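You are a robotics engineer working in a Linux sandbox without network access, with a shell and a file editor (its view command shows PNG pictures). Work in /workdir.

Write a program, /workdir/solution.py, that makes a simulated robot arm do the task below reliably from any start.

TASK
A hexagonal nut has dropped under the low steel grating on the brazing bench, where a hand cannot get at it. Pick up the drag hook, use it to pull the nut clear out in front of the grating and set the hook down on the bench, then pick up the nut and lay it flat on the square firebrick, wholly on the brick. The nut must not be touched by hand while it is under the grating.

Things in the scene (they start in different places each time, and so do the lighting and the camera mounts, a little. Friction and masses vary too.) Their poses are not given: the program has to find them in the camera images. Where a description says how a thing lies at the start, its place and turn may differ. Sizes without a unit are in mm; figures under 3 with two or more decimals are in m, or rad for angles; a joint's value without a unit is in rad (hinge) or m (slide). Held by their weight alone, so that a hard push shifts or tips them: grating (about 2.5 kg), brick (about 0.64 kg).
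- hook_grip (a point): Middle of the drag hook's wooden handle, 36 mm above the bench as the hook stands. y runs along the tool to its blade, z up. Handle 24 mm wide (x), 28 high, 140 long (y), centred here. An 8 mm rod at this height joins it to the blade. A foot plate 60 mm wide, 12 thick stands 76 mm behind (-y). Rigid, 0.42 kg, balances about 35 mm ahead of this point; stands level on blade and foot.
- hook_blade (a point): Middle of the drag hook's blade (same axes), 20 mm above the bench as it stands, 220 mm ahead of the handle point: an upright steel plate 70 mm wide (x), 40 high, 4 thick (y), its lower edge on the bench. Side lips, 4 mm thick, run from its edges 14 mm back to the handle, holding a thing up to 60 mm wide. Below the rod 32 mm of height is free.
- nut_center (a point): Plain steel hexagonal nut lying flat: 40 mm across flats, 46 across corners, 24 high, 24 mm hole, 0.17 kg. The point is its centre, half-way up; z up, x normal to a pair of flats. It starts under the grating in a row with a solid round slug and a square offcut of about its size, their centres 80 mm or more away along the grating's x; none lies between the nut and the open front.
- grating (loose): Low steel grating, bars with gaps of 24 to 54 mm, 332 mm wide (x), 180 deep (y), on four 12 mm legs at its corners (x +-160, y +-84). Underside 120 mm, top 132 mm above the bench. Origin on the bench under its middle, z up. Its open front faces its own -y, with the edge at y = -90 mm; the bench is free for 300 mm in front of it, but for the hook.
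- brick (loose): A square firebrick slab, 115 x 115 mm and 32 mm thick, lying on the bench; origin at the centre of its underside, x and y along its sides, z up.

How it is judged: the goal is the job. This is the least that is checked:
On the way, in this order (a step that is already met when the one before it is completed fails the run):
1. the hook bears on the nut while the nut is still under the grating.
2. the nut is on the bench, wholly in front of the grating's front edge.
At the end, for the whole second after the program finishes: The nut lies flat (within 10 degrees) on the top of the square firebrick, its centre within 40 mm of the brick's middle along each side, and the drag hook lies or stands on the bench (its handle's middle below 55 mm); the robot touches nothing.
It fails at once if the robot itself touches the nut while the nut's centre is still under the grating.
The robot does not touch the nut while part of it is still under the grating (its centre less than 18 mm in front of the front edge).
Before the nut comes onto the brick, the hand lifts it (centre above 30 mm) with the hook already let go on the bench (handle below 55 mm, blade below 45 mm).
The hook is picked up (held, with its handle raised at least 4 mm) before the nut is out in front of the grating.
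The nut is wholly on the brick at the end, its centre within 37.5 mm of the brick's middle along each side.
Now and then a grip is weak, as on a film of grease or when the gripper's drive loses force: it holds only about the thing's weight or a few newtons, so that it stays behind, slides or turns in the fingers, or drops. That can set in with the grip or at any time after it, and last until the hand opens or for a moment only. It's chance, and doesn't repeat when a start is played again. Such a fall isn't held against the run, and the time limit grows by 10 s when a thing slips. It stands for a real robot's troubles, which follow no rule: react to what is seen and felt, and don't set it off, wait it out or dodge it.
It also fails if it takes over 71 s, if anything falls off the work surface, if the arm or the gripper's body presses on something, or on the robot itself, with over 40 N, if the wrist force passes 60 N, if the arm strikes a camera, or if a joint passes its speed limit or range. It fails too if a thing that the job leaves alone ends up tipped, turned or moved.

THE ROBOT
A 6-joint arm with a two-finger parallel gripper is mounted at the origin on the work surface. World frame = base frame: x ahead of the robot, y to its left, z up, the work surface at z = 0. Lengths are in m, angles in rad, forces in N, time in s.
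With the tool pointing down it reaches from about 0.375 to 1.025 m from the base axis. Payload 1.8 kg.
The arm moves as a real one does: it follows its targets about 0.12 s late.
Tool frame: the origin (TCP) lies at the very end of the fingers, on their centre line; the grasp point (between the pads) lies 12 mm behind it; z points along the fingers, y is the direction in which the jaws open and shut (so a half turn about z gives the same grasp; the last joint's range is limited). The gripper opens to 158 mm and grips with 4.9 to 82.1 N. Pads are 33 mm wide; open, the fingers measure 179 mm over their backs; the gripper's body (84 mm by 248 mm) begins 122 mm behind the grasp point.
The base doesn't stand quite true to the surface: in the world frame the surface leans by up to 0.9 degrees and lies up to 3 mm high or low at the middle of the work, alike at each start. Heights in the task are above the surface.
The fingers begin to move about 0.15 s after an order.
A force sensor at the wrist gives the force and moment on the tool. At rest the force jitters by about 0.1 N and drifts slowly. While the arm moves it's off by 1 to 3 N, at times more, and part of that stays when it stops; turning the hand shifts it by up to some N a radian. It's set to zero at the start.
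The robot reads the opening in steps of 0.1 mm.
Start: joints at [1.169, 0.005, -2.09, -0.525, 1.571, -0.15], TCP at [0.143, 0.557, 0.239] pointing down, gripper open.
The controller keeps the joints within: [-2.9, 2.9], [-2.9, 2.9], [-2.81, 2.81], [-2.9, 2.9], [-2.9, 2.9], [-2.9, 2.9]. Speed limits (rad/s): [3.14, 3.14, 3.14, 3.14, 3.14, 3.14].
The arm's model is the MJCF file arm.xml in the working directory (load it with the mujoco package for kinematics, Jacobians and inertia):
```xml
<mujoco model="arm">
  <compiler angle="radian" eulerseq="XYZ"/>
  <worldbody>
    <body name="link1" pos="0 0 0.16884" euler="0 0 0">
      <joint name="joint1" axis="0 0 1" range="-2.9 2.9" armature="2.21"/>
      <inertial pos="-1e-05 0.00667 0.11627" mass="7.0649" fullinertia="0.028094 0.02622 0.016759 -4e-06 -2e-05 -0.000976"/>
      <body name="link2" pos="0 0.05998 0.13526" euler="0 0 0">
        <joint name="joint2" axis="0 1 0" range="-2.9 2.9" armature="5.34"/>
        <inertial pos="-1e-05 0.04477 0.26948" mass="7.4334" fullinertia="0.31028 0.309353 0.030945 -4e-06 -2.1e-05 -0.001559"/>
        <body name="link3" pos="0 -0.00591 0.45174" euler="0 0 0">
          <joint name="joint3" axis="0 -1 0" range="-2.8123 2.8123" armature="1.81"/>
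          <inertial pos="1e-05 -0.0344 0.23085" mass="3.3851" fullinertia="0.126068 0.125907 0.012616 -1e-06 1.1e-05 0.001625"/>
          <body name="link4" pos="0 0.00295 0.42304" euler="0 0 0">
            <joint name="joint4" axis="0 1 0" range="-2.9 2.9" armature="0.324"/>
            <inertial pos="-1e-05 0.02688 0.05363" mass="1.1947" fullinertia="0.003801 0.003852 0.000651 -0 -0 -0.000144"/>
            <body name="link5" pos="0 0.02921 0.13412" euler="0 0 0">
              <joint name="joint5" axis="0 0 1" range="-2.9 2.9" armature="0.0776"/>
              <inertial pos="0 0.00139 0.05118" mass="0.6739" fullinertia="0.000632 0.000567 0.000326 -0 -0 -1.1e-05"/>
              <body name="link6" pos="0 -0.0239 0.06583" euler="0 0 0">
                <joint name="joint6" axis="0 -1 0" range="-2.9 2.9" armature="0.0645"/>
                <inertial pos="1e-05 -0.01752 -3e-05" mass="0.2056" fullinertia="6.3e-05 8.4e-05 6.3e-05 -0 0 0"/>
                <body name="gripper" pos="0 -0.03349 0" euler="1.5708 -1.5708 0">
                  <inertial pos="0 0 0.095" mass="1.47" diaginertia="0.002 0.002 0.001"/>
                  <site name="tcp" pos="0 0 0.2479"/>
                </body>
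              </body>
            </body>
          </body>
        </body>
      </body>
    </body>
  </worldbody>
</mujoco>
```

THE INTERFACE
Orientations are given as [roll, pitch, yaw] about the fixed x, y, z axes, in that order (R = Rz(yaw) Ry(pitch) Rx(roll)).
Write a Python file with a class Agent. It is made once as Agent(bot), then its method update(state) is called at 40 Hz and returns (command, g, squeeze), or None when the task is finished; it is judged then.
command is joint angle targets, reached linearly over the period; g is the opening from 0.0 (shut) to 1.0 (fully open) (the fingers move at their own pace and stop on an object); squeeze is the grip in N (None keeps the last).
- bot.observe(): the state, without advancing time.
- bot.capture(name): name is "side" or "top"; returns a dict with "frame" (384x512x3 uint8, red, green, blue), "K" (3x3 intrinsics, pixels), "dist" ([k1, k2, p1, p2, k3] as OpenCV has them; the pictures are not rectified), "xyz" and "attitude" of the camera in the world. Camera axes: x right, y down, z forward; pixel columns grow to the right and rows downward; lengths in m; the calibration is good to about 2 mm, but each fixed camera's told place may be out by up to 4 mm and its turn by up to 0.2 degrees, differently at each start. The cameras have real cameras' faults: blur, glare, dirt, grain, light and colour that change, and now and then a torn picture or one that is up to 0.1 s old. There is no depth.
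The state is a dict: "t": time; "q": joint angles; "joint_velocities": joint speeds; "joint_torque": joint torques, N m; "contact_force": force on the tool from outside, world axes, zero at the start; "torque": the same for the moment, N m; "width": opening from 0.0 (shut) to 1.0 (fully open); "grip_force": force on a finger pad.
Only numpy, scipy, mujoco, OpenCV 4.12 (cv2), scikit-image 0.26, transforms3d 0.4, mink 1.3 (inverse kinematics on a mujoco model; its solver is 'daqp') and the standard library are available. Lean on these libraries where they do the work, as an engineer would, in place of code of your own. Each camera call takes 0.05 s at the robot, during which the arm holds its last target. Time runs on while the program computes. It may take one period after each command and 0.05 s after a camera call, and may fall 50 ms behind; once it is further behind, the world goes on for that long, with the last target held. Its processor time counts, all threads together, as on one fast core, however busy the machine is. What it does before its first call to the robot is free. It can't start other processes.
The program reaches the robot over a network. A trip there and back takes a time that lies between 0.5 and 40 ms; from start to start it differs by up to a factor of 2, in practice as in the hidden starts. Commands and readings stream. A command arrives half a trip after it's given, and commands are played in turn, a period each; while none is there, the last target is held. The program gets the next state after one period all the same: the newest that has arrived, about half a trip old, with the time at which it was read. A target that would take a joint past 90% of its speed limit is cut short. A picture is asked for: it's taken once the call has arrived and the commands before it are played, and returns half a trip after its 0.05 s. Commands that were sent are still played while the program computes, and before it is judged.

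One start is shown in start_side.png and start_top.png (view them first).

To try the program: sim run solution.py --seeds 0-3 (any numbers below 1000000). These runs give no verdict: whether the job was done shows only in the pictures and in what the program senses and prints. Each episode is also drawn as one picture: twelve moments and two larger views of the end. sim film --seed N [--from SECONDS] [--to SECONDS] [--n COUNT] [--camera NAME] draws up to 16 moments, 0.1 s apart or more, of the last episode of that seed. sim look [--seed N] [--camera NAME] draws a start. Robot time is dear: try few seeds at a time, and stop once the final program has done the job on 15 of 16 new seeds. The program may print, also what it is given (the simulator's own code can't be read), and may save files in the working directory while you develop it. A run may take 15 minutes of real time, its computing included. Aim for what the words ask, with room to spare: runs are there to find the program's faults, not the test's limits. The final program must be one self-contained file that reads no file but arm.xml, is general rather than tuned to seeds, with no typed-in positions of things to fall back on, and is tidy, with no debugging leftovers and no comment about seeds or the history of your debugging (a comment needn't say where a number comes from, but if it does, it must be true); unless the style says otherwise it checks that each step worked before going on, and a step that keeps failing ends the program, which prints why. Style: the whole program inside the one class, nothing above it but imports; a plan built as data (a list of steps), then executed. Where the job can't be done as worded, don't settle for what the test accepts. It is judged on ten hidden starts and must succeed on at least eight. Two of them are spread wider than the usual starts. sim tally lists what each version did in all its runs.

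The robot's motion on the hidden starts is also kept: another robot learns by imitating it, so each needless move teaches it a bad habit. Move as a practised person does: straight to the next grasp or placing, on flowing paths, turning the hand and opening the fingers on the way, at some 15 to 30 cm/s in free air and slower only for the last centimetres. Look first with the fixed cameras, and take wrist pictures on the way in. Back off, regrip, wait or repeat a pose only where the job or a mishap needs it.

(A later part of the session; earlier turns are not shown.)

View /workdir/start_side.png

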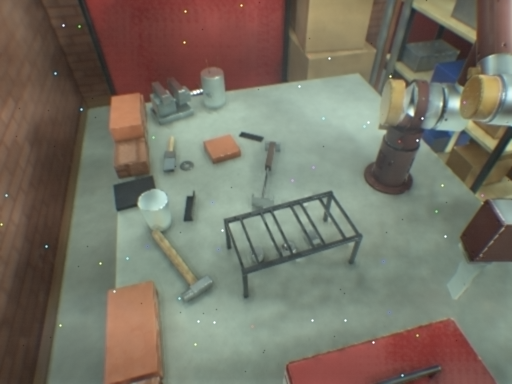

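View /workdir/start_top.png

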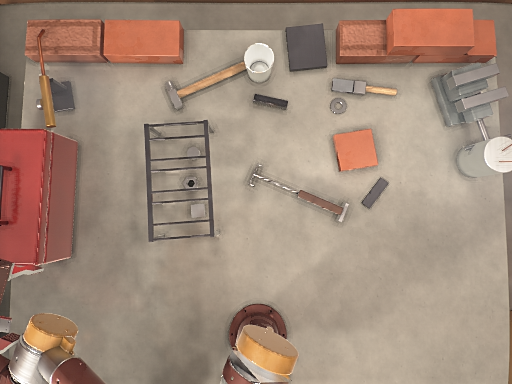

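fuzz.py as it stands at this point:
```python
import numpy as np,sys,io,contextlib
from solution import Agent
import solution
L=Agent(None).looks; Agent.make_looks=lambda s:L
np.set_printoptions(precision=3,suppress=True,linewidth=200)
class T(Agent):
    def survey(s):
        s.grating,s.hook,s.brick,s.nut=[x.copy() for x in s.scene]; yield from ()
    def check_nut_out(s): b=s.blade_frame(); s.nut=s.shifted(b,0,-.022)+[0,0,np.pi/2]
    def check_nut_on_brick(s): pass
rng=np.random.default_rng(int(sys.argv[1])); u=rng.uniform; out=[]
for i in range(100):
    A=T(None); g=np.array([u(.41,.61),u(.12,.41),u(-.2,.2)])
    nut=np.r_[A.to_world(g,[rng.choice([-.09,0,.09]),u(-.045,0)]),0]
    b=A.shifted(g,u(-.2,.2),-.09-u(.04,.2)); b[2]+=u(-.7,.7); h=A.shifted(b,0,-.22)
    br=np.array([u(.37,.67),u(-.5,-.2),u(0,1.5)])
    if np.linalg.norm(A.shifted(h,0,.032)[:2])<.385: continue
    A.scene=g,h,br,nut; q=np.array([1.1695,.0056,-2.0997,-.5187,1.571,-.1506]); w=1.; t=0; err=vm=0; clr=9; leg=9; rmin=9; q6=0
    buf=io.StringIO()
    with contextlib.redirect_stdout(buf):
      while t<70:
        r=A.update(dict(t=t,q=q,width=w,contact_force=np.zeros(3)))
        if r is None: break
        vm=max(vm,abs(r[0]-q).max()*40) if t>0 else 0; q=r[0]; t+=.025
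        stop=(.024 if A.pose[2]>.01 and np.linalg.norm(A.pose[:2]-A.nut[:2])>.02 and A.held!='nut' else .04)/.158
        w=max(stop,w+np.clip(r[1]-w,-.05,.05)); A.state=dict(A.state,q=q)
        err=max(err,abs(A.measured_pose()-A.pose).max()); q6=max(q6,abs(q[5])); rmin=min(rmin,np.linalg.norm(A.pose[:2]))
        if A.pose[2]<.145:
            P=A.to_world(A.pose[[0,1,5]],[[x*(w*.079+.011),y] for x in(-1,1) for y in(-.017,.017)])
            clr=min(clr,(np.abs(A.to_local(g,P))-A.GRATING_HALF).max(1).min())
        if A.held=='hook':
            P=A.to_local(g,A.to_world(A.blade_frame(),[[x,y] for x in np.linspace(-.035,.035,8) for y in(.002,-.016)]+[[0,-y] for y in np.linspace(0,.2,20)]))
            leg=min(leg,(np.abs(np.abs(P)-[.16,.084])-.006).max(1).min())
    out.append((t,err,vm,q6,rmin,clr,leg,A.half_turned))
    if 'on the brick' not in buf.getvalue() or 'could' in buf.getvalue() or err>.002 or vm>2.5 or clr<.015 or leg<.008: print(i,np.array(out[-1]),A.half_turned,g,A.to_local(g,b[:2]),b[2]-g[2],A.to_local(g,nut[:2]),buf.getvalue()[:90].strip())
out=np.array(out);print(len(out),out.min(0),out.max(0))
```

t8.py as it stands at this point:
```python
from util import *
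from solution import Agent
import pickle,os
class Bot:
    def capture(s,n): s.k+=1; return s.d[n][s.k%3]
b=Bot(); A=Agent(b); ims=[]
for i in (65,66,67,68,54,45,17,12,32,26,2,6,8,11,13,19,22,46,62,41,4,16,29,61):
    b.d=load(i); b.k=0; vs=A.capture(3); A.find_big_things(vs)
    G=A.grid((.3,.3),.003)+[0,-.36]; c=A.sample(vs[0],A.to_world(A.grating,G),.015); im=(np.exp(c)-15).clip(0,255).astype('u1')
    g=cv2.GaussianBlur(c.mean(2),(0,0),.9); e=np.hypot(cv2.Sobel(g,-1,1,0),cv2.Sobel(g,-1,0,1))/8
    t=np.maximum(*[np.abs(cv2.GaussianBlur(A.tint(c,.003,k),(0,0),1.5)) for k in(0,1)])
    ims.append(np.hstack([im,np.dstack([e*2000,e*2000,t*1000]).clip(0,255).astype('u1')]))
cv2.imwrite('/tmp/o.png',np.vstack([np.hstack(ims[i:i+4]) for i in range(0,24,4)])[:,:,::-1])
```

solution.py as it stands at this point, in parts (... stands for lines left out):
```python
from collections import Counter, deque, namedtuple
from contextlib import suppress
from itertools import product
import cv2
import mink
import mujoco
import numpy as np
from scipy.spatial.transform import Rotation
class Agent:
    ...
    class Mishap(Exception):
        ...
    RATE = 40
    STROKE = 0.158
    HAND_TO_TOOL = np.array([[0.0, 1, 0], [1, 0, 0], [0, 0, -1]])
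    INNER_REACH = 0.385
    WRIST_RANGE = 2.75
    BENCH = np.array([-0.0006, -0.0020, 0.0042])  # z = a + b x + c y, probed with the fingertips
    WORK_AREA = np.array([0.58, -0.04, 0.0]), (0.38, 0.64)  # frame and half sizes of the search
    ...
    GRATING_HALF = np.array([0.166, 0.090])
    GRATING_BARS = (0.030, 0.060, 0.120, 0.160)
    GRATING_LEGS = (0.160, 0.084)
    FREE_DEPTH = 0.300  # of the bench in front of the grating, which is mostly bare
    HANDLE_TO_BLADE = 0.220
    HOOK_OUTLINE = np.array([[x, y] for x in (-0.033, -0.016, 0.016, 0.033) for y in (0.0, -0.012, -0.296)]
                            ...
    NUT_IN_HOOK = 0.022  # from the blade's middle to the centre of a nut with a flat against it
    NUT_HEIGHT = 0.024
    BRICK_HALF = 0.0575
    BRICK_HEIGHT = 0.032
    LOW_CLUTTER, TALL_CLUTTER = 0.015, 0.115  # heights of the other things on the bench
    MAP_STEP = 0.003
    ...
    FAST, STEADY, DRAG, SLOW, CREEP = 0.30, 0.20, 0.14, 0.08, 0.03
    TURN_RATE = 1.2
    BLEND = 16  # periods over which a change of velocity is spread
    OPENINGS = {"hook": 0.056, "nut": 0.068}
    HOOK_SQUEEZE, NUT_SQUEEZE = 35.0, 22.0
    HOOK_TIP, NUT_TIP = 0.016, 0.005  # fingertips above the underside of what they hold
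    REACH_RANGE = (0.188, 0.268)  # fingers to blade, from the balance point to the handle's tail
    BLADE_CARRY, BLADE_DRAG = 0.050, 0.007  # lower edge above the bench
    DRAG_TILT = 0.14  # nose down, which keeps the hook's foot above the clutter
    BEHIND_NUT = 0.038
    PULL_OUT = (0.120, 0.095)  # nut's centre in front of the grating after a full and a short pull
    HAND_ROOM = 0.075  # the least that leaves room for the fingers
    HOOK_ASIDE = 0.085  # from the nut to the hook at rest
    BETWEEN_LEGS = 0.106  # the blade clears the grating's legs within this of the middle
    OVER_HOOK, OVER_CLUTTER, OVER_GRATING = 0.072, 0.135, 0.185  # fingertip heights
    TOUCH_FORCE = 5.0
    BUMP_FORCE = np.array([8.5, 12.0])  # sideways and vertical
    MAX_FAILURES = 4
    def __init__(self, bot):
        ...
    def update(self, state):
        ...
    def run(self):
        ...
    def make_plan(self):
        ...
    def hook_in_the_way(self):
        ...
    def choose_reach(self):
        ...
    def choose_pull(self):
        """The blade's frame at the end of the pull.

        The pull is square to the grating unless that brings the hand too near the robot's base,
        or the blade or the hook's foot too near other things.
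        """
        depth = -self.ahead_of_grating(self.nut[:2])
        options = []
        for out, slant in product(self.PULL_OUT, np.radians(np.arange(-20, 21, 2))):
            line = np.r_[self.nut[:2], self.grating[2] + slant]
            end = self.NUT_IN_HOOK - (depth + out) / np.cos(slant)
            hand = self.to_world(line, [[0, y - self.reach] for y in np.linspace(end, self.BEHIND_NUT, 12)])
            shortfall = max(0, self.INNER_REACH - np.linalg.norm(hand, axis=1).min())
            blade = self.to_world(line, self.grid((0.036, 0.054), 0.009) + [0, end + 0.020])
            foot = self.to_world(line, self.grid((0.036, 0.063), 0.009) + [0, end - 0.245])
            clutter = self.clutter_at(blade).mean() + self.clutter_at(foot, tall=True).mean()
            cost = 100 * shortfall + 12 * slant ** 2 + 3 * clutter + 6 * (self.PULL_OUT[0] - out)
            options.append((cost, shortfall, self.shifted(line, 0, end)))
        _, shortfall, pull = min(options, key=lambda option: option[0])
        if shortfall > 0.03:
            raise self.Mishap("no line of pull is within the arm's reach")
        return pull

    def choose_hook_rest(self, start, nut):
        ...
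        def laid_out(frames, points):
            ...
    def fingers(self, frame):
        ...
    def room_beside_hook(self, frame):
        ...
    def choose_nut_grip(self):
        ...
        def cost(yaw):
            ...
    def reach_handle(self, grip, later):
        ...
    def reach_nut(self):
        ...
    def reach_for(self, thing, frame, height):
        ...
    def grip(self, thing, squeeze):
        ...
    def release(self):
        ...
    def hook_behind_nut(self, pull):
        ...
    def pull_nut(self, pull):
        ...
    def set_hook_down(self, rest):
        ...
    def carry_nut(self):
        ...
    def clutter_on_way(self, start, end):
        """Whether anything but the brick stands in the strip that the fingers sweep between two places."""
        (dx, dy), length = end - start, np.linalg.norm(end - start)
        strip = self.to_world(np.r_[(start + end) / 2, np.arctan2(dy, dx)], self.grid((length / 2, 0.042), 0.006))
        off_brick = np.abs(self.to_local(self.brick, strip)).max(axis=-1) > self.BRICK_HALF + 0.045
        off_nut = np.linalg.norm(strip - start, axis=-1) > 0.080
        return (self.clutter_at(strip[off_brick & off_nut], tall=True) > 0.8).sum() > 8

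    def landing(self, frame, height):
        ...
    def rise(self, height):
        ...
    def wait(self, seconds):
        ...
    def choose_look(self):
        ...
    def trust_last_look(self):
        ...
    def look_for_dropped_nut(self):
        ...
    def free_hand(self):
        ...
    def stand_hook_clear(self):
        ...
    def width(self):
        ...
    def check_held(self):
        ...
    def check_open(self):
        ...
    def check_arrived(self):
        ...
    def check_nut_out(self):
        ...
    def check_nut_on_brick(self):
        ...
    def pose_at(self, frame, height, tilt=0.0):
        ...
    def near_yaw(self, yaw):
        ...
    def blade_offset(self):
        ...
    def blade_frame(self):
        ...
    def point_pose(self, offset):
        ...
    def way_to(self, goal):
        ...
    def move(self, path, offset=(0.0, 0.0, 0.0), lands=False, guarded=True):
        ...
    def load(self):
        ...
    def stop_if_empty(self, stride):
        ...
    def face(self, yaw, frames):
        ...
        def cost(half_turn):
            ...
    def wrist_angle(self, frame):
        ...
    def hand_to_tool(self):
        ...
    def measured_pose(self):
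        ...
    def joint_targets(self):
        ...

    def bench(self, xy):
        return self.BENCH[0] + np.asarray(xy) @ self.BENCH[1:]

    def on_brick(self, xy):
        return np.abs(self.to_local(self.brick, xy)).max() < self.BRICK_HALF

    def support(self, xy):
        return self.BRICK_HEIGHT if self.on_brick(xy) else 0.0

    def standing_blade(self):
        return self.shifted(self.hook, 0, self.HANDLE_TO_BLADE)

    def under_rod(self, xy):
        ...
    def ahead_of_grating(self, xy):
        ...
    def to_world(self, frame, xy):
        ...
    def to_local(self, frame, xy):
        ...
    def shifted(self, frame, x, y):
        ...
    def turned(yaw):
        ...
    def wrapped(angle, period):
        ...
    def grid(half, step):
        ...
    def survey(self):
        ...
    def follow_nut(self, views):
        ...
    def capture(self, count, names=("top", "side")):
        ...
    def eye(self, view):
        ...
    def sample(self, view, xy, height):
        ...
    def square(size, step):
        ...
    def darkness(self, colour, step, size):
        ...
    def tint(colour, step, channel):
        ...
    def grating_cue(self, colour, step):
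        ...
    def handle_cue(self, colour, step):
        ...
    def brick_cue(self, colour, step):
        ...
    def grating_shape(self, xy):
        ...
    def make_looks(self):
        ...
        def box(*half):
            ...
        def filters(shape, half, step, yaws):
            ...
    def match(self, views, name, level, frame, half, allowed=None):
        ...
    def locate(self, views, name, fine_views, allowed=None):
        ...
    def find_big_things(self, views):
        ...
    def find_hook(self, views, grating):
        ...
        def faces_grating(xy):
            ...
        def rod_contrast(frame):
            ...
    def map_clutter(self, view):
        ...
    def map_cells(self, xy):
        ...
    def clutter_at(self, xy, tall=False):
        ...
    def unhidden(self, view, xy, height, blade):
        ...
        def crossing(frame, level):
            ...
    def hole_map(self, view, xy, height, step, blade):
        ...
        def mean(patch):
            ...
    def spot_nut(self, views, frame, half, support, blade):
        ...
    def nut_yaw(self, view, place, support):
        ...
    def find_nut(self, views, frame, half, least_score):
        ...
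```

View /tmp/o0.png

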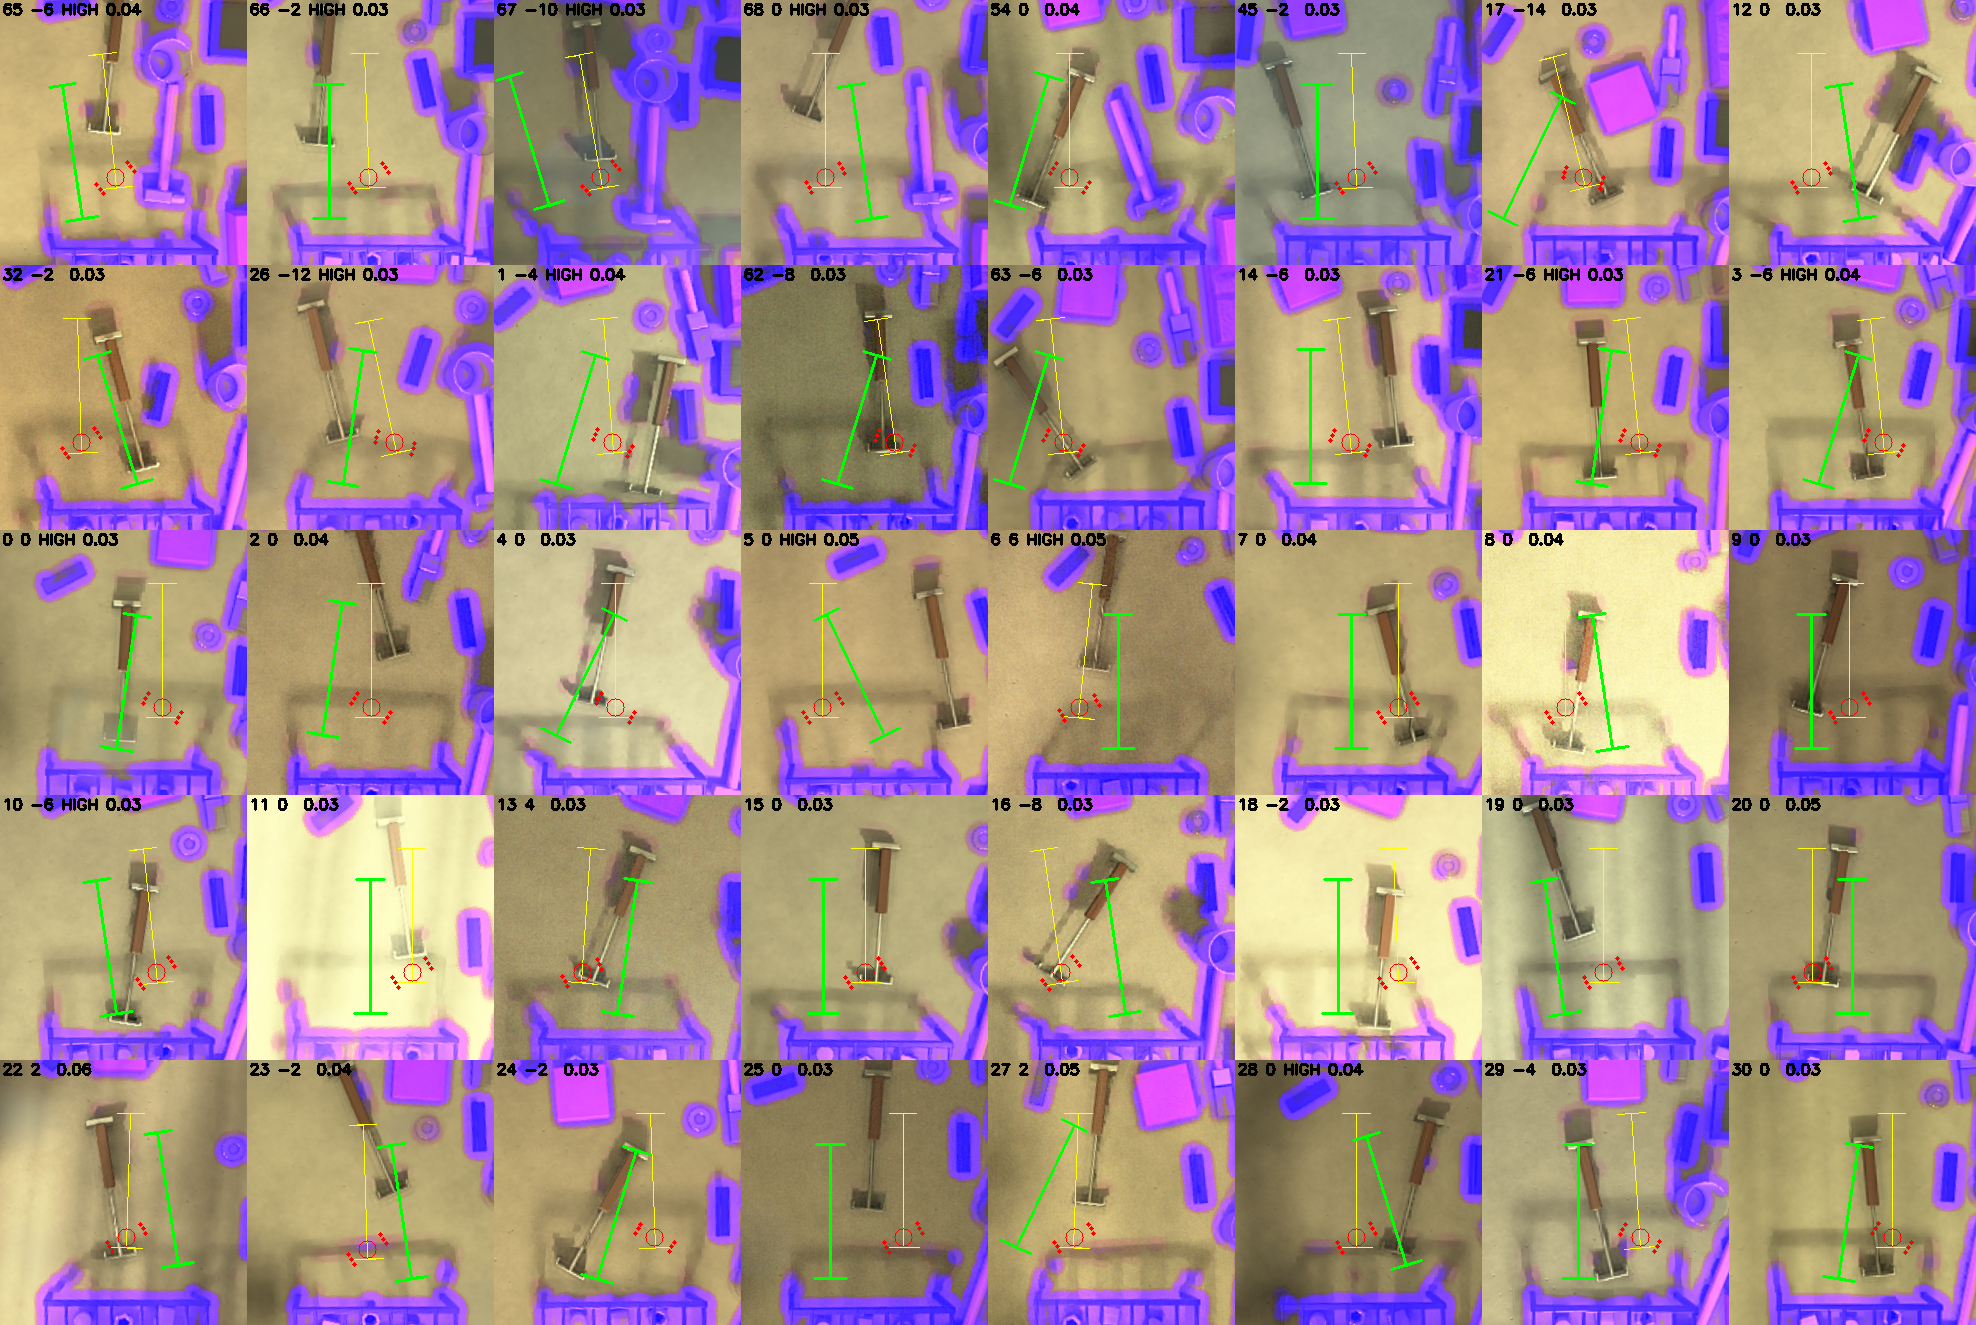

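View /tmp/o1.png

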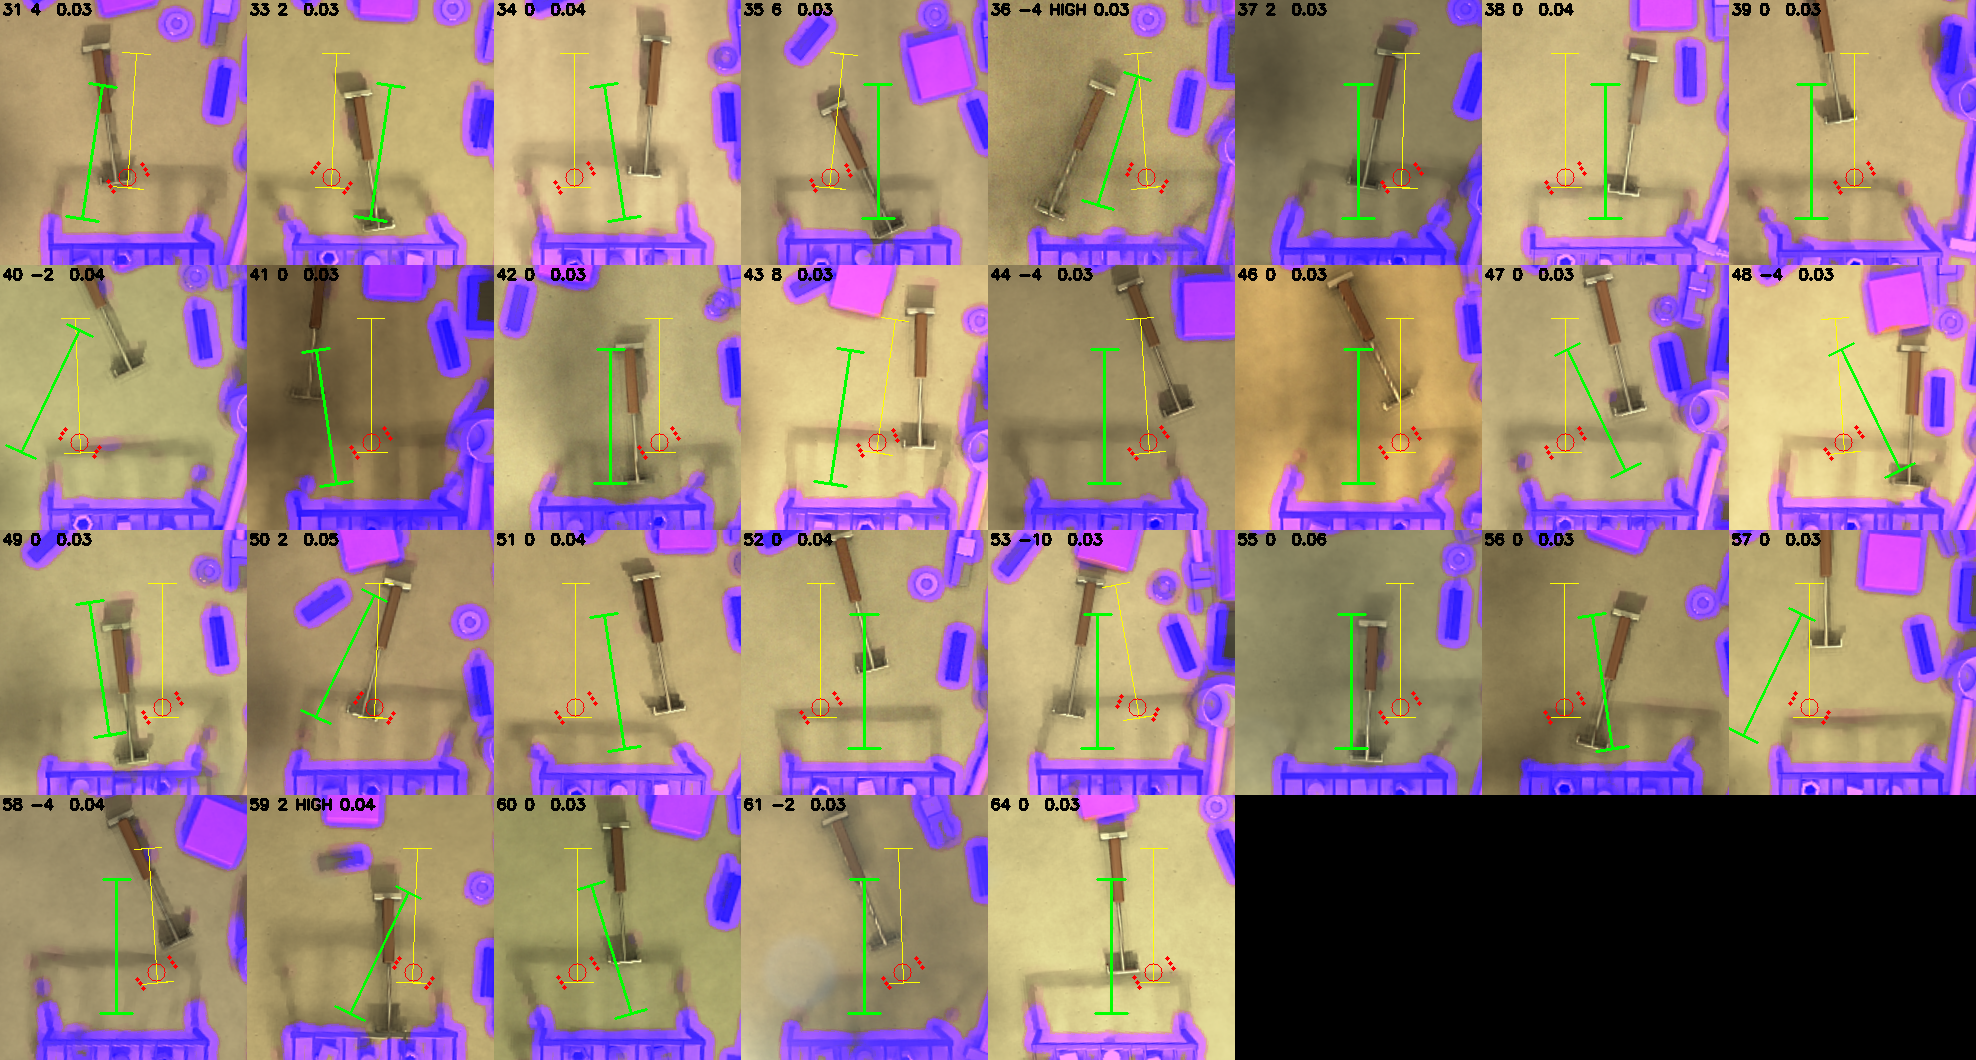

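```bash
cd /workdir; python - <<'E'
s=open('solution.py').read()
def rep(a,b,n=1):
    global s
    assert s.count(a)==n,(s.count(a),a); s=s.replace(a,b)
rep("            clutter = self.clutter_at(blade).mean() + self.clutter_at(foot, tall=True).mean()\n",
"""            under_foot = self.clutter_at(foot, tall=True) * self.away_from_brick(foot)  # the foot clears the brick
            clutter = self.clutter_at(blade).mean() + under_foot.mean()
""")
rep("12 * slant ** 2","16 * slant ** 2")
rep("""        off_brick = np.abs(self.to_local(self.brick, strip)).max(axis=-1) > self.BRICK_HALF + 0.045
        off_nut = np.linalg.norm(strip - start, axis=-1) > 0.080
        return (self.clutter_at(strip[off_brick & off_nut], tall=True) > 0.8).sum() > 8
""","""        between = self.away_from_brick(strip) & (np.linalg.norm(strip - start, axis=-1) > 0.080)
        return (self.clutter_at(strip[between], tall=True) > 0.8).sum() > 8
""")
rep("    def support(",'''    def away_from_brick(self, xy):
        return np.abs(self.to_local(self.brick, xy)).max(axis=-1) > self.BRICK_HALF + 0.045

    def support(''')
open('solution.py','w').write(s)
f=open('fuzz.py').read().replace("; yield from ()","; s.clutter=np.zeros((427,255),'f4'),np.array([.37,0,1.2]); yield from ()")
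open('fuzz.py','w').write(f)
E
awk 'length>120' solution.py; python fuzz.py 1 & python fuzz.py 2 & python fuzz.py 3; wait; for s in 203 411 401; do sim run solution.py --seeds $s | grep -v "drawn\|1 run"; sim tally | tail -1; done
```

```text
76 [15.375  0.     0.974  1.523  0.367  0.026  0.013  0.   ] [18.25   0.     1.841  2.672  0.485  0.082  0.034  0.   ]
84 [15.45   0.     0.751  1.327  0.365  0.039  0.013  0.   ] [17.95   0.     1.849  2.707  0.496  0.083  0.035  1.   ]
87 [15.3    0.     1.071  1.507  0.371  0.039  0.013  0.   ] [18.025  0.     1.854  2.752  0.54   0.083  0.036  1.   ]
seed 203: ran (21.01 s, 0.42 s of it while the program computed)
  peaks (forces smoothed over 0.04 s; joint_speed as a share of its limit): {'wrist_N': 6.77, 'joint_speed': 0.44}
  printed:
    19.7 s: the nut is on the brick
version 24, solution.py as it stands: 1 runs, on seeds 203; peak wrist force 7 N, highest fall 0 mm, largest shift of a thing to be left alone 0 mm
seed 411: ran (20.57 s, 0.47 s of it while the program computed)
  peaks (forces smoothed over 0.04 s; joint_speed as a share of its limit): {'wrist_N': 6.89, 'joint_speed': 0.38}
  printed:
    19.2 s: the nut is on the brick
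version 24, solution.py as it stands: 2 runs, on seeds 203,411; peak wrist force 7 N, highest fall 0 mm, largest shift of a thing to be left alone 0 mm
seed 401: ran (20.72 s, 0.32 s of it while the program computed)
  peaks (forces smoothed over 0.04 s; joint_speed as a share of its limit): {'wrist_N': 6.38, 'joint_speed': 0.51}
  printed:
    19.4 s: the nut is on the brick
version 24, solution.py as it stands: 3 runs, on seeds 203,401,411; peak wrist force 7 N, highest fall 0 mm, largest shift of a thing to be left alone 0 mm
```

```bash
cd /workdir; sim run solution.py --seeds 500-507 | grep -v "drawn\|printed"; sim tally | tail -1
```

```text
seed 500: ran (18.3 s, 0.37 s of it while the program computed)
  peaks (forces smoothed over 0.04 s; joint_speed as a share of its limit): {'wrist_N': 6.45, 'joint_speed': 0.48}
    16.9 s: the nut is on the brick
seed 501: ran (18.87 s, 0.34 s of it while the program computed)
  peaks (forces smoothed over 0.04 s; joint_speed as a share of its limit): {'wrist_N': 6.74, 'joint_speed': 0.47}
    17.5 s: the nut is on the brick
seed 502: ran (22.36 s, 0.33 s of it while the program computed)
  peaks (forces smoothed over 0.04 s; joint_speed as a share of its limit): {'wrist_N': 6.32, 'joint_speed': 0.44}
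    5.8 s: could not put the blade behind the nut: the hook is not in the fingers (they are 17 mm apart)
    21.0 s: the nut is on the brick
seed 503: ran (19.44 s, 0.31 s of it while the program computed)
  peaks (forces smoothed over 0.04 s; joint_speed as a share of its limit): {'wrist_N': 6.42, 'joint_speed': 0.28}
    18.1 s: the nut is on the brick
seed 504: ran (20.47 s, 0.37 s of it while the program computed)
  peaks (forces smoothed over 0.04 s; joint_speed as a share of its limit): {'wrist_N': 6.64, 'joint_speed': 0.48}
    19.1 s: the nut is on the brick
seed 505: ran (20.38 s, 0.33 s of it while the program computed)
  peaks (forces smoothed over 0.04 s; joint_speed as a share of its limit): {'wrist_N': 6.97, 'joint_speed': 0.27}
    19.0 s: the nut is on the brick
seed 506: ran (18.83 s, 0.33 s of it while the program computed)
  peaks (forces smoothed over 0.04 s; joint_speed as a share of its limit): {'wrist_N': 6.93, 'joint_speed': 0.22}
    17.5 s: the nut is on the brick
seed 507: ran (19.76 s, 0.35 s of it while the program computed)
  peaks (forces smoothed over 0.04 s; joint_speed as a share of its limit): {'wrist_N': 6.38, 'joint_speed': 0.28}
    18.4 s: the nut is on the brick
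8 run
version 24, solution.py as it stands: 11 runs, on seeds 203,401,411,500-507; peak wrist force 7 N, highest fall 0 mm, largest shift of a thing to be left alone 0 mm
```

```bash
cd /workdir; sim run solution.py --seeds 508-515 | grep -v "drawn\|printed"; sim tally | tail -1; python - <<'E'
import cv2,glob,numpy as np
ims=[]
for s in range(500,516):
    a=cv2.imread(glob.glob(f'pics/film_*_{s}.png')[0]); t=a[740:1010,130:560]; b=a[790:1060,730:1010]
    im=np.hstack([t,b]); cv2.putText(im,str(s),(5,25),0,.8,(0,255,0),2); ims.append(im)
ims+= [ims[0]*0]*2
cv2.imwrite('/tmp/o.png',np.vstack([np.hstack(ims[i:i+3]) for i in range(0,18,3)]))
E
python - <<'E'
import ast,re
s=open('/workdir/solution.py').read(); t=ast.parse(s)
print([type(n).__name__ for n in t.body], len(s.splitlines()))
for n in re.findall(r'def (\w+)',s)+re.findall(r'\b([A-Z][A-Z_]{3,})\b',s):
    if len(re.findall(r'\b'+n+r'\b',s))<2: print('unused',n)
print(re.findall(r'.*print\(.*',s)); print(re.findall(r'#.*[a-z]\b.*',s))
E
```

View /tmp/o.png

```text
seed 508: ran (18.35 s, 0.48 s of it while the program computed)
  peaks (forces smoothed over 0.04 s; joint_speed as a share of its limit): {'wrist_N': 6.91, 'joint_speed': 0.22}
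    17.0 s: the nut is on the brick
seed 509: ran (19.22 s, 0.37 s of it while the program computed)
  peaks (forces smoothed over 0.04 s; joint_speed as a share of its limit): {'wrist_N': 6.64, 'joint_speed': 0.28}
    17.9 s: the nut is on the brick
seed 510: ran (18.89 s, 0.41 s of it while the program computed)
  peaks (forces smoothed over 0.04 s; joint_speed as a share of its limit): {'wrist_N': 6.56, 'joint_speed': 0.39}
    17.5 s: the nut is on the brick
seed 511: ran (19.96 s, 0.38 s of it while the program computed)
  peaks (forces smoothed over 0.04 s; joint_speed as a share of its limit): {'wrist_N': 6.8, 'joint_speed': 0.27}
    18.6 s: the nut is on the brick
seed 512: ran (18.97 s, 0.38 s of it while the program computed)
  peaks (forces smoothed over 0.04 s; joint_speed as a share of its limit): {'wrist_N': 6.83, 'joint_speed': 0.56}
    17.6 s: the nut is on the brick
seed 513: ran (19.41 s, 0.38 s of it while the program computed)
  peaks (forces smoothed over 0.04 s; joint_speed as a share of its limit): {'wrist_N': 6.69, 'joint_speed': 0.28}
    18.1 s: the nut is on the brick
seed 514: ran (21.49 s, 0.41 s of it while the program computed)
  peaks (forces smoothed over 0.04 s; joint_speed as a share of its limit): {'wrist_N': 6.45, 'joint_speed': 0.33}
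    14.6 s: could not carry the nut to the brick: the nut is not in the fingers (they are 22 mm apart)
    20.1 s: the nut is on the brick
seed 515: ran (19.87 s, 0.36 s of it while the program computed)
  peaks (forces smoothed over 0.04 s; joint_speed as a share of its limit): {'wrist_N': 7.01, 'joint_speed': 0.49}
    18.5 s: the nut is on the brick
8 run
version 24, solution.py as it stands: 19 runs, on seeds 203,401,411,500-515; peak wrist force 7 N, highest fall 0 mm, largest shift of a thing to be left alone 0 mm
['ImportFrom', 'ImportFrom', 'ImportFrom', 'Import', 'Import', 'Import', 'Import', 'ImportFrom', 'ClassDef'] 888
unused __init__
unused INTER_LINEAR
unused MORPH_BLACKHAT
unused MORPH_OPEN
unused MORPH_ELLIPSE
['                print(f"{self.state[\'t\']:.1f} s: the nut is on the brick")', '                print(f"{self.state[\'t\']:.1f} s: could not {name}: {mishap}")', '                print(f"giving up: failed {failures[name]} times to {name}")', '            print(f"{self.state[\'t\']:.1f} s: while freeing the hand: {mishap}")']
['# Robot.', '# z = a + b x + c y, probed with the fingertips', '# frame and half sizes of the search', '# Things.', '# of the bench in front of the grating, which is mostly bare', "# in the blade's frame", "# from the blade's middle to the centre of a nut with a flat against it", '# heights of the other things on the bench', '# Motion.', '# periods over which a change of velocity is spread', '# fingertips above the underside of what they hold', "# fingers to blade, from the balance point to the handle's tail", '# lower edge above the bench', "# nose down, which keeps the hook's foot above the clutter", "# nut's centre in front of the grating after a full and a short pull", '# the least that leaves room for the fingers', '# from the nut to the hook at rest', "# the blade clears the grating's legs within this of the middle", '# fingertip heights', '# sideways and vertical', '# ------------------------------------------------------------------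 plan', '# Held behind its balance point, the hook needs a harder grip to stay level.', '# the foot clears the brick', '# --------------------------------------------------------------- actions', '# Line up in front of the grating, or the hook would graze a leg.', '# -------------------------------------------------------------- recovery', '# ---------------------------------------------------------------- checks', "# The rod crosses the nut's hole, and its place in the picture is not known exactly.", '# A nut that is pushed this far turns one flat to the blade.', '# ---------------------------------------------------------------- motion', '# A move that starts from a bump must be free to leave it.', '# -------------------------------------------------------------- geometry', '# ---------------------------------------------------------------- vision', '# The geometric mean favours what all the views show at the same place.', '# In doubt, the blade is at the end nearer the grating.', "# The hook's own place is free, and edges near it are likely its shadow."]
```

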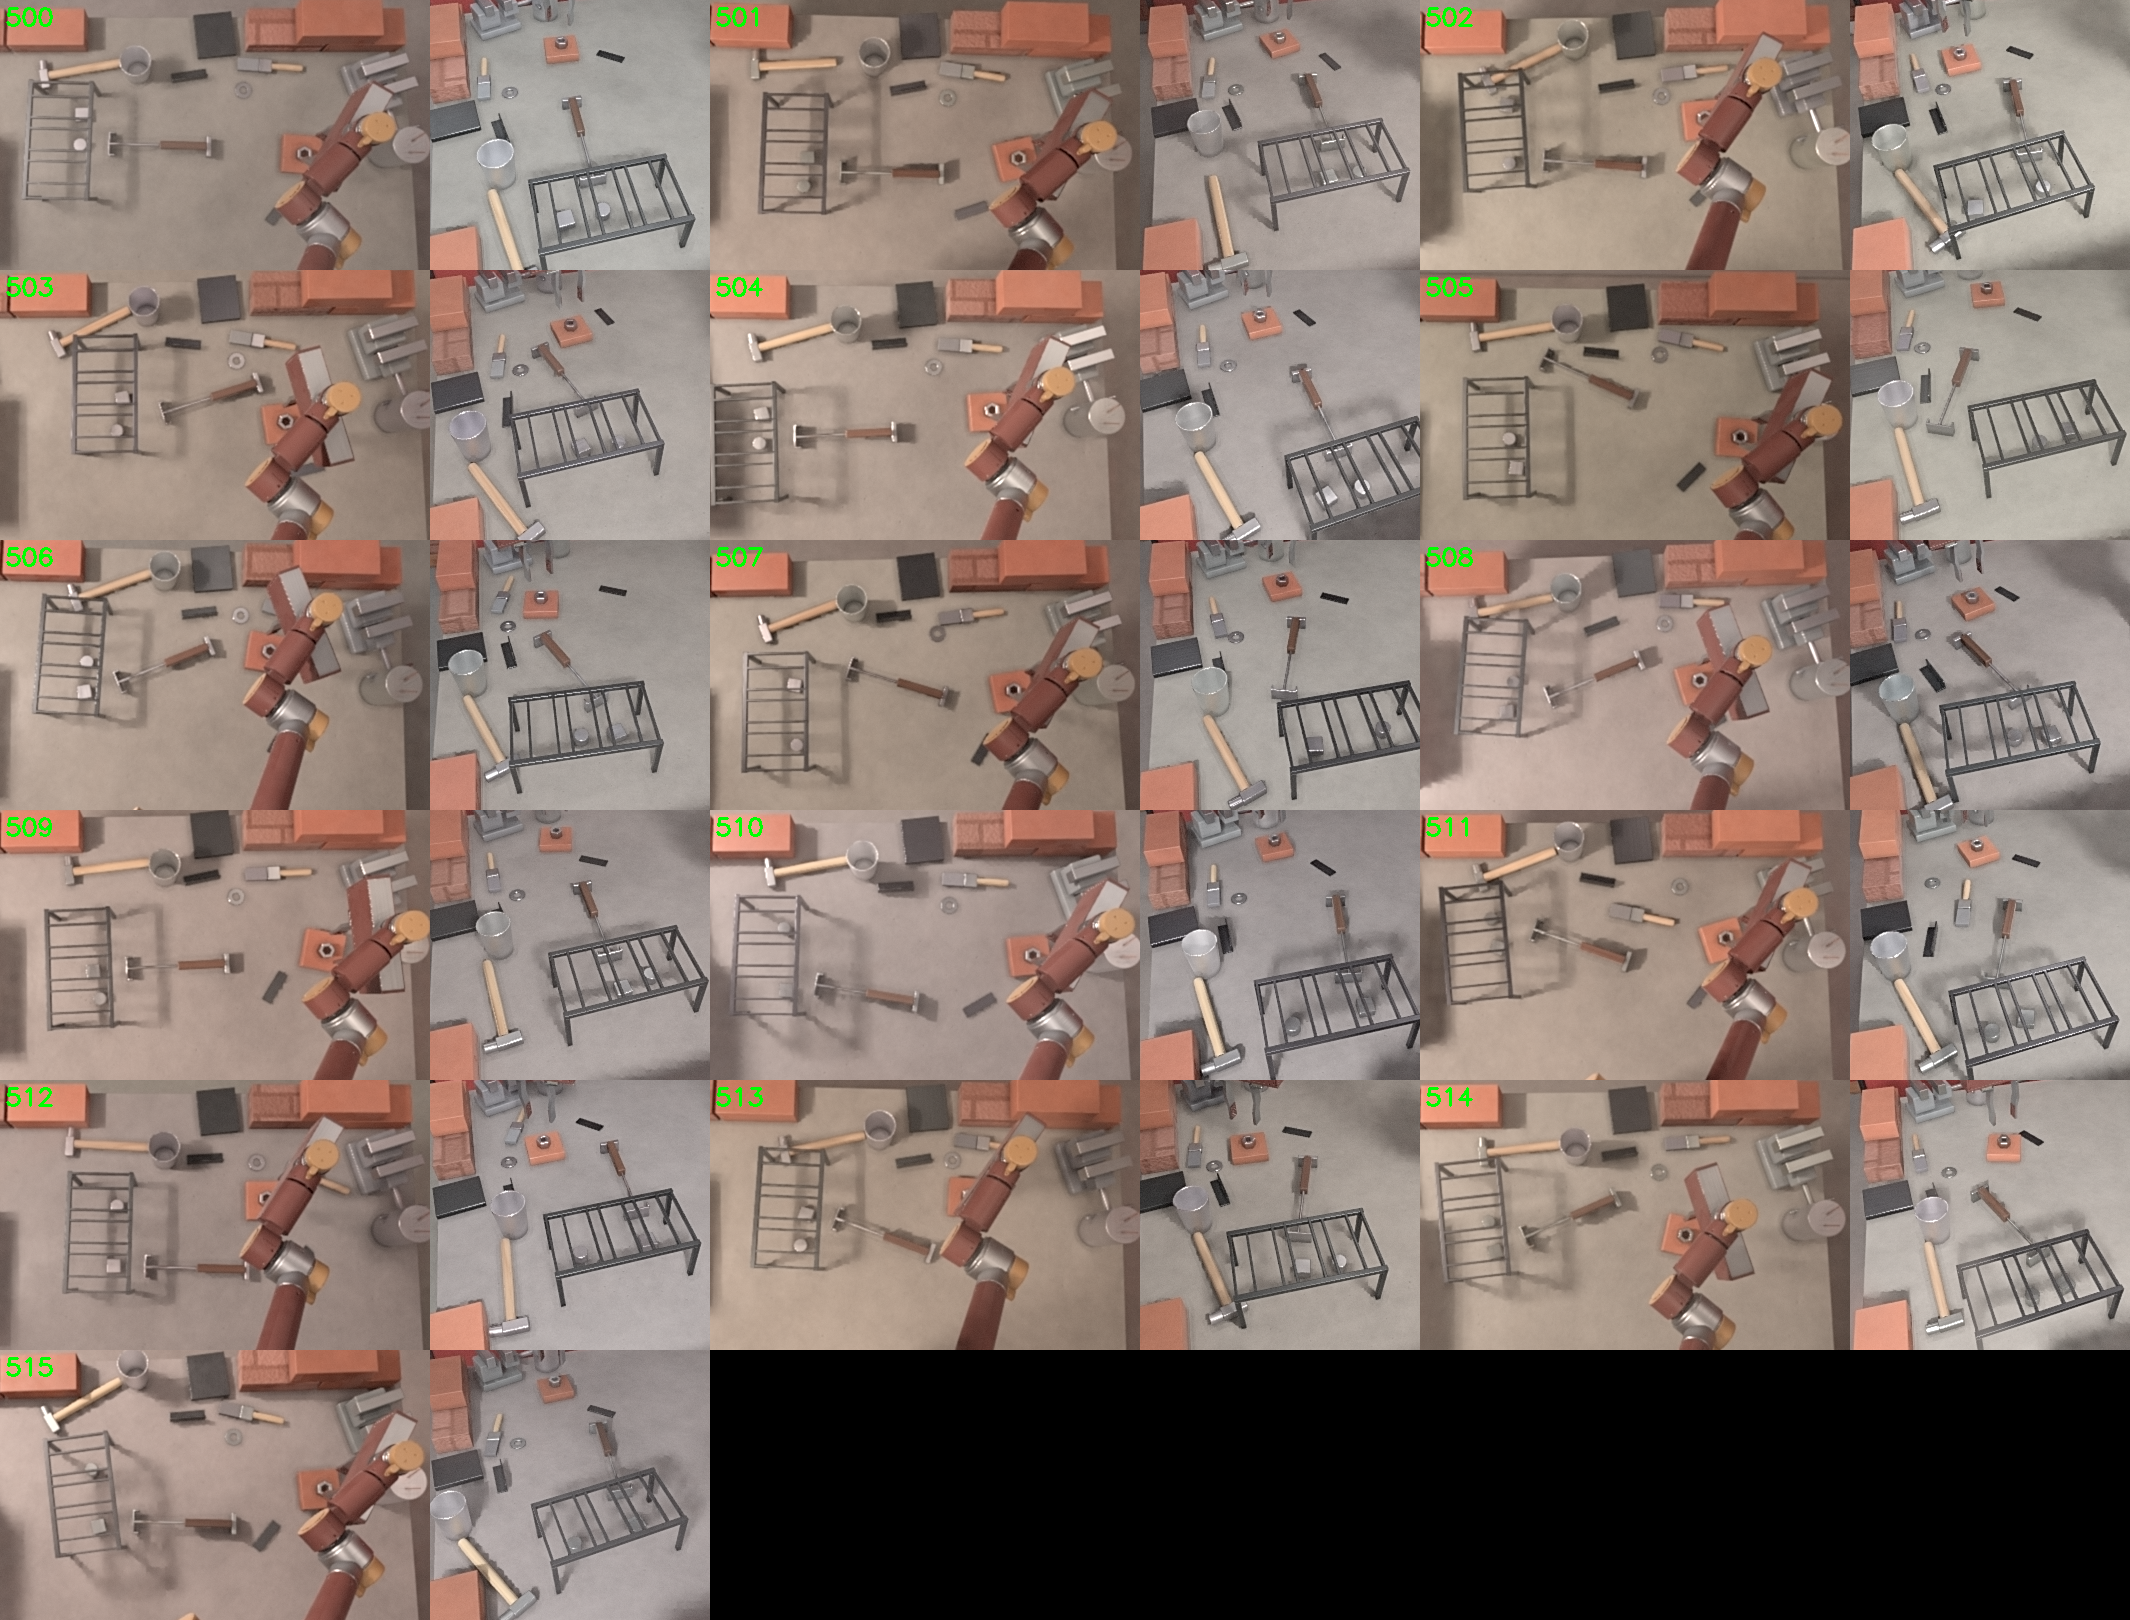

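```bash
cd /workdir; cat > t10.py <<'E'
import pickle,numpy as np
from solution import Agent
def run(f,j,label,lose=None,bump=None):
    D=pickle.load(open(f,'rb')); S=D['shots']
    sets=[{n:[x[2] for x in S[k:k+6] if x[1]==n] for n in('top','side')} for k in range(len(S)-5) if [x[1] for x in S[k:k+6]]==['top']*3+['side']*3 and S[k][0]==S[k+5][0]]
    class Bot:
        k=0;d=sets[0]
        def capture(s,n): s.k+=1; return s.d[n][s.k%3]
    class T(Agent):
        names=[]
        def make_plan(s):
            P=super().make_plan(); print('   plan:',len(P),'steps'); return P
        def check_nut_out(s): b=s.blade_frame(); s.nut=s.shifted(b,0,-.022)+[0,0,np.pi/2]
        def check_nut_on_brick(s): pass
    b=Bot(); A=T(b); q=D['log'][0][0]['q']; w=1.; t=0; done=False; print(label)
    while t<90:
        F=np.zeros(3)
        if bump and bump<t<bump+.15: F=np.array([0,-15.,0]); b.d=sets[j]
        r=A.update(dict(t=t,q=q,width=w,contact_force=F))
        if r is None: break
        q=r[0]; t+=.025; stop=.024 if A.open_gap<.06 else .04
        if lose and lose<t<lose+.3: stop=0; b.d=sets[j]
        w=max(stop/.158,w+np.clip(r[1]-w,-.05,.05))
run('runs/15548343_23961.pkl',1,'hook lost, nut out but under the rod',lose=7.5)
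run('runs/16378817_13013.pkl',1,'hook lost, nut hidden',lose=7.5)
run('runs/15500992_22731.pkl',1,'bump with hook',bump=6.3)
run('runs/15548343_23961.pkl',1,'nut lost',lose=13.8)
run('runs/15548343_23961.pkl',1,'bump with nut',bump=13.8)
E
python t10.py; mkdir -p dev; mv t[0-9]*.py inj* dev.py dev_tail.py fuzz.py crops.py rl.py mont.py util.py vis.py grab.py probe.* v23.py data runs dev/; ls; sim tally | tail -1
```

```text
hook lost, nut out but under the rod
   plan: 11 steps
7.7 s: could not pull the nut out: the hook is not in the fingers (they are 16 mm apart)
   plan: 9 steps
22.8 s: the nut is on the brick
hook lost, nut hidden
   plan: 11 steps
7.7 s: could not pull the nut out: the hook is not in the fingers (they are 16 mm apart)
   plan: 11 steps
25.6 s: the nut is on the brick
bump with hook
   plan: 11 steps
6.3 s: could not put the blade behind the nut: the hand bumped into something (10 N)
   plan: 11 steps
28.3 s: the nut is on the brick
nut lost
   plan: 11 steps
14.0 s: could not carry the nut to the brick: the nut is not in the fingers (they are 32 mm apart)
15.5 s: could not look and plan: the nut is not to be seen lying flat
17.8 s: could not look and plan: the nut is not to be seen lying flat
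17.8 s: could not look and plan: the nut is not to be seen lying flat
17.8 s: could not look and plan: the nut is not to be seen lying flat
giving up: failed 4 times to look and plan
bump with nut
   plan: 11 steps
13.8 s: could not carry the nut to the brick: the hand bumped into something (10 N)
   plan: 9 steps
31.8 s: the nut is on the brick
arm.xml
dev
pics
solution.py
start_side.png
start_top.png
version 24, solution.py as it stands: 19 runs, on seeds 203,401,411,500-515; peak wrist force 7 N, highest fall 0 mm, largest shift of a thing to be left alone 0 mm
```

```bash
cd /workdir && python -c "import ast;t=ast.parse(open('solution.py').read());print([type(n).__name__ for n in t.body])" && wc -l solution.py && sim tally | tail -40
```

```text
['ImportFrom', 'ImportFrom', 'ImportFrom', 'Import', 'Import', 'Import', 'Import', 'ImportFrom', 'ClassDef']
888 solution.py
versions 1-12: 91 runs
version 13, inj_21.py: 1 runs, on seeds 21; peak wrist force 17 N, highest fall 0 mm, largest shift of a thing to be left alone 0 mm
version 14, inj_22.py: 1 runs, on seeds 22; peak wrist force 6 N, highest fall 16 mm, largest shift of a thing to be left alone 0 mm
version 15, solution.py: 8 runs, on seeds 100-107; peak wrist force 7 N, highest fall 0 mm, largest shift of a thing to be left alone 0 mm
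version 16, inj_23.py: 1 runs, on seeds 23; peak wrist force 39 N, highest fall 13 mm, largest shift of a thing to be left alone 0 mm
version 17, inj_24.py: 1 runs, on seeds 24; peak wrist force 7 N, highest fall 46 mm, largest shift of a thing to be left alone 0 mm
version 18, inj_23.py: 1 runs, on seeds 23; peak wrist force 11 N, highest fall 13 mm, largest shift of a thing to be left alone 37 mm
version 19, inj_20.py: 1 runs, on seeds 20; peak wrist force 7 N, highest fall 18 mm, largest shift of a thing to be left alone 3 mm
version 20, inj_23.py: 1 runs, on seeds 23; peak wrist force 6 N, highest fall 13 mm, largest shift of a thing to be left alone 0 mm
version 21, inj_23.py: 1 runs, on seeds 23; peak wrist force 6 N, highest fall 13 mm, largest shift of a thing to be left alone 0 mm
version 22, solution.py: 8 runs, on seeds 200-207; peak wrist force 67 N, highest fall 0 mm, largest shift of a thing to be left alone 124 mm
version 23, solution.py: 17 runs, on seeds 205,400-415; peak wrist force 11 N, highest fall 0 mm, largest shift of a thing to be left alone 92 mm
version 24, solution.py as it stands: 19 runs, on seeds 203,401,411,500-515; peak wrist force 7 N, highest fall 0 mm, largest shift of a thing to be left alone 0 mm
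```

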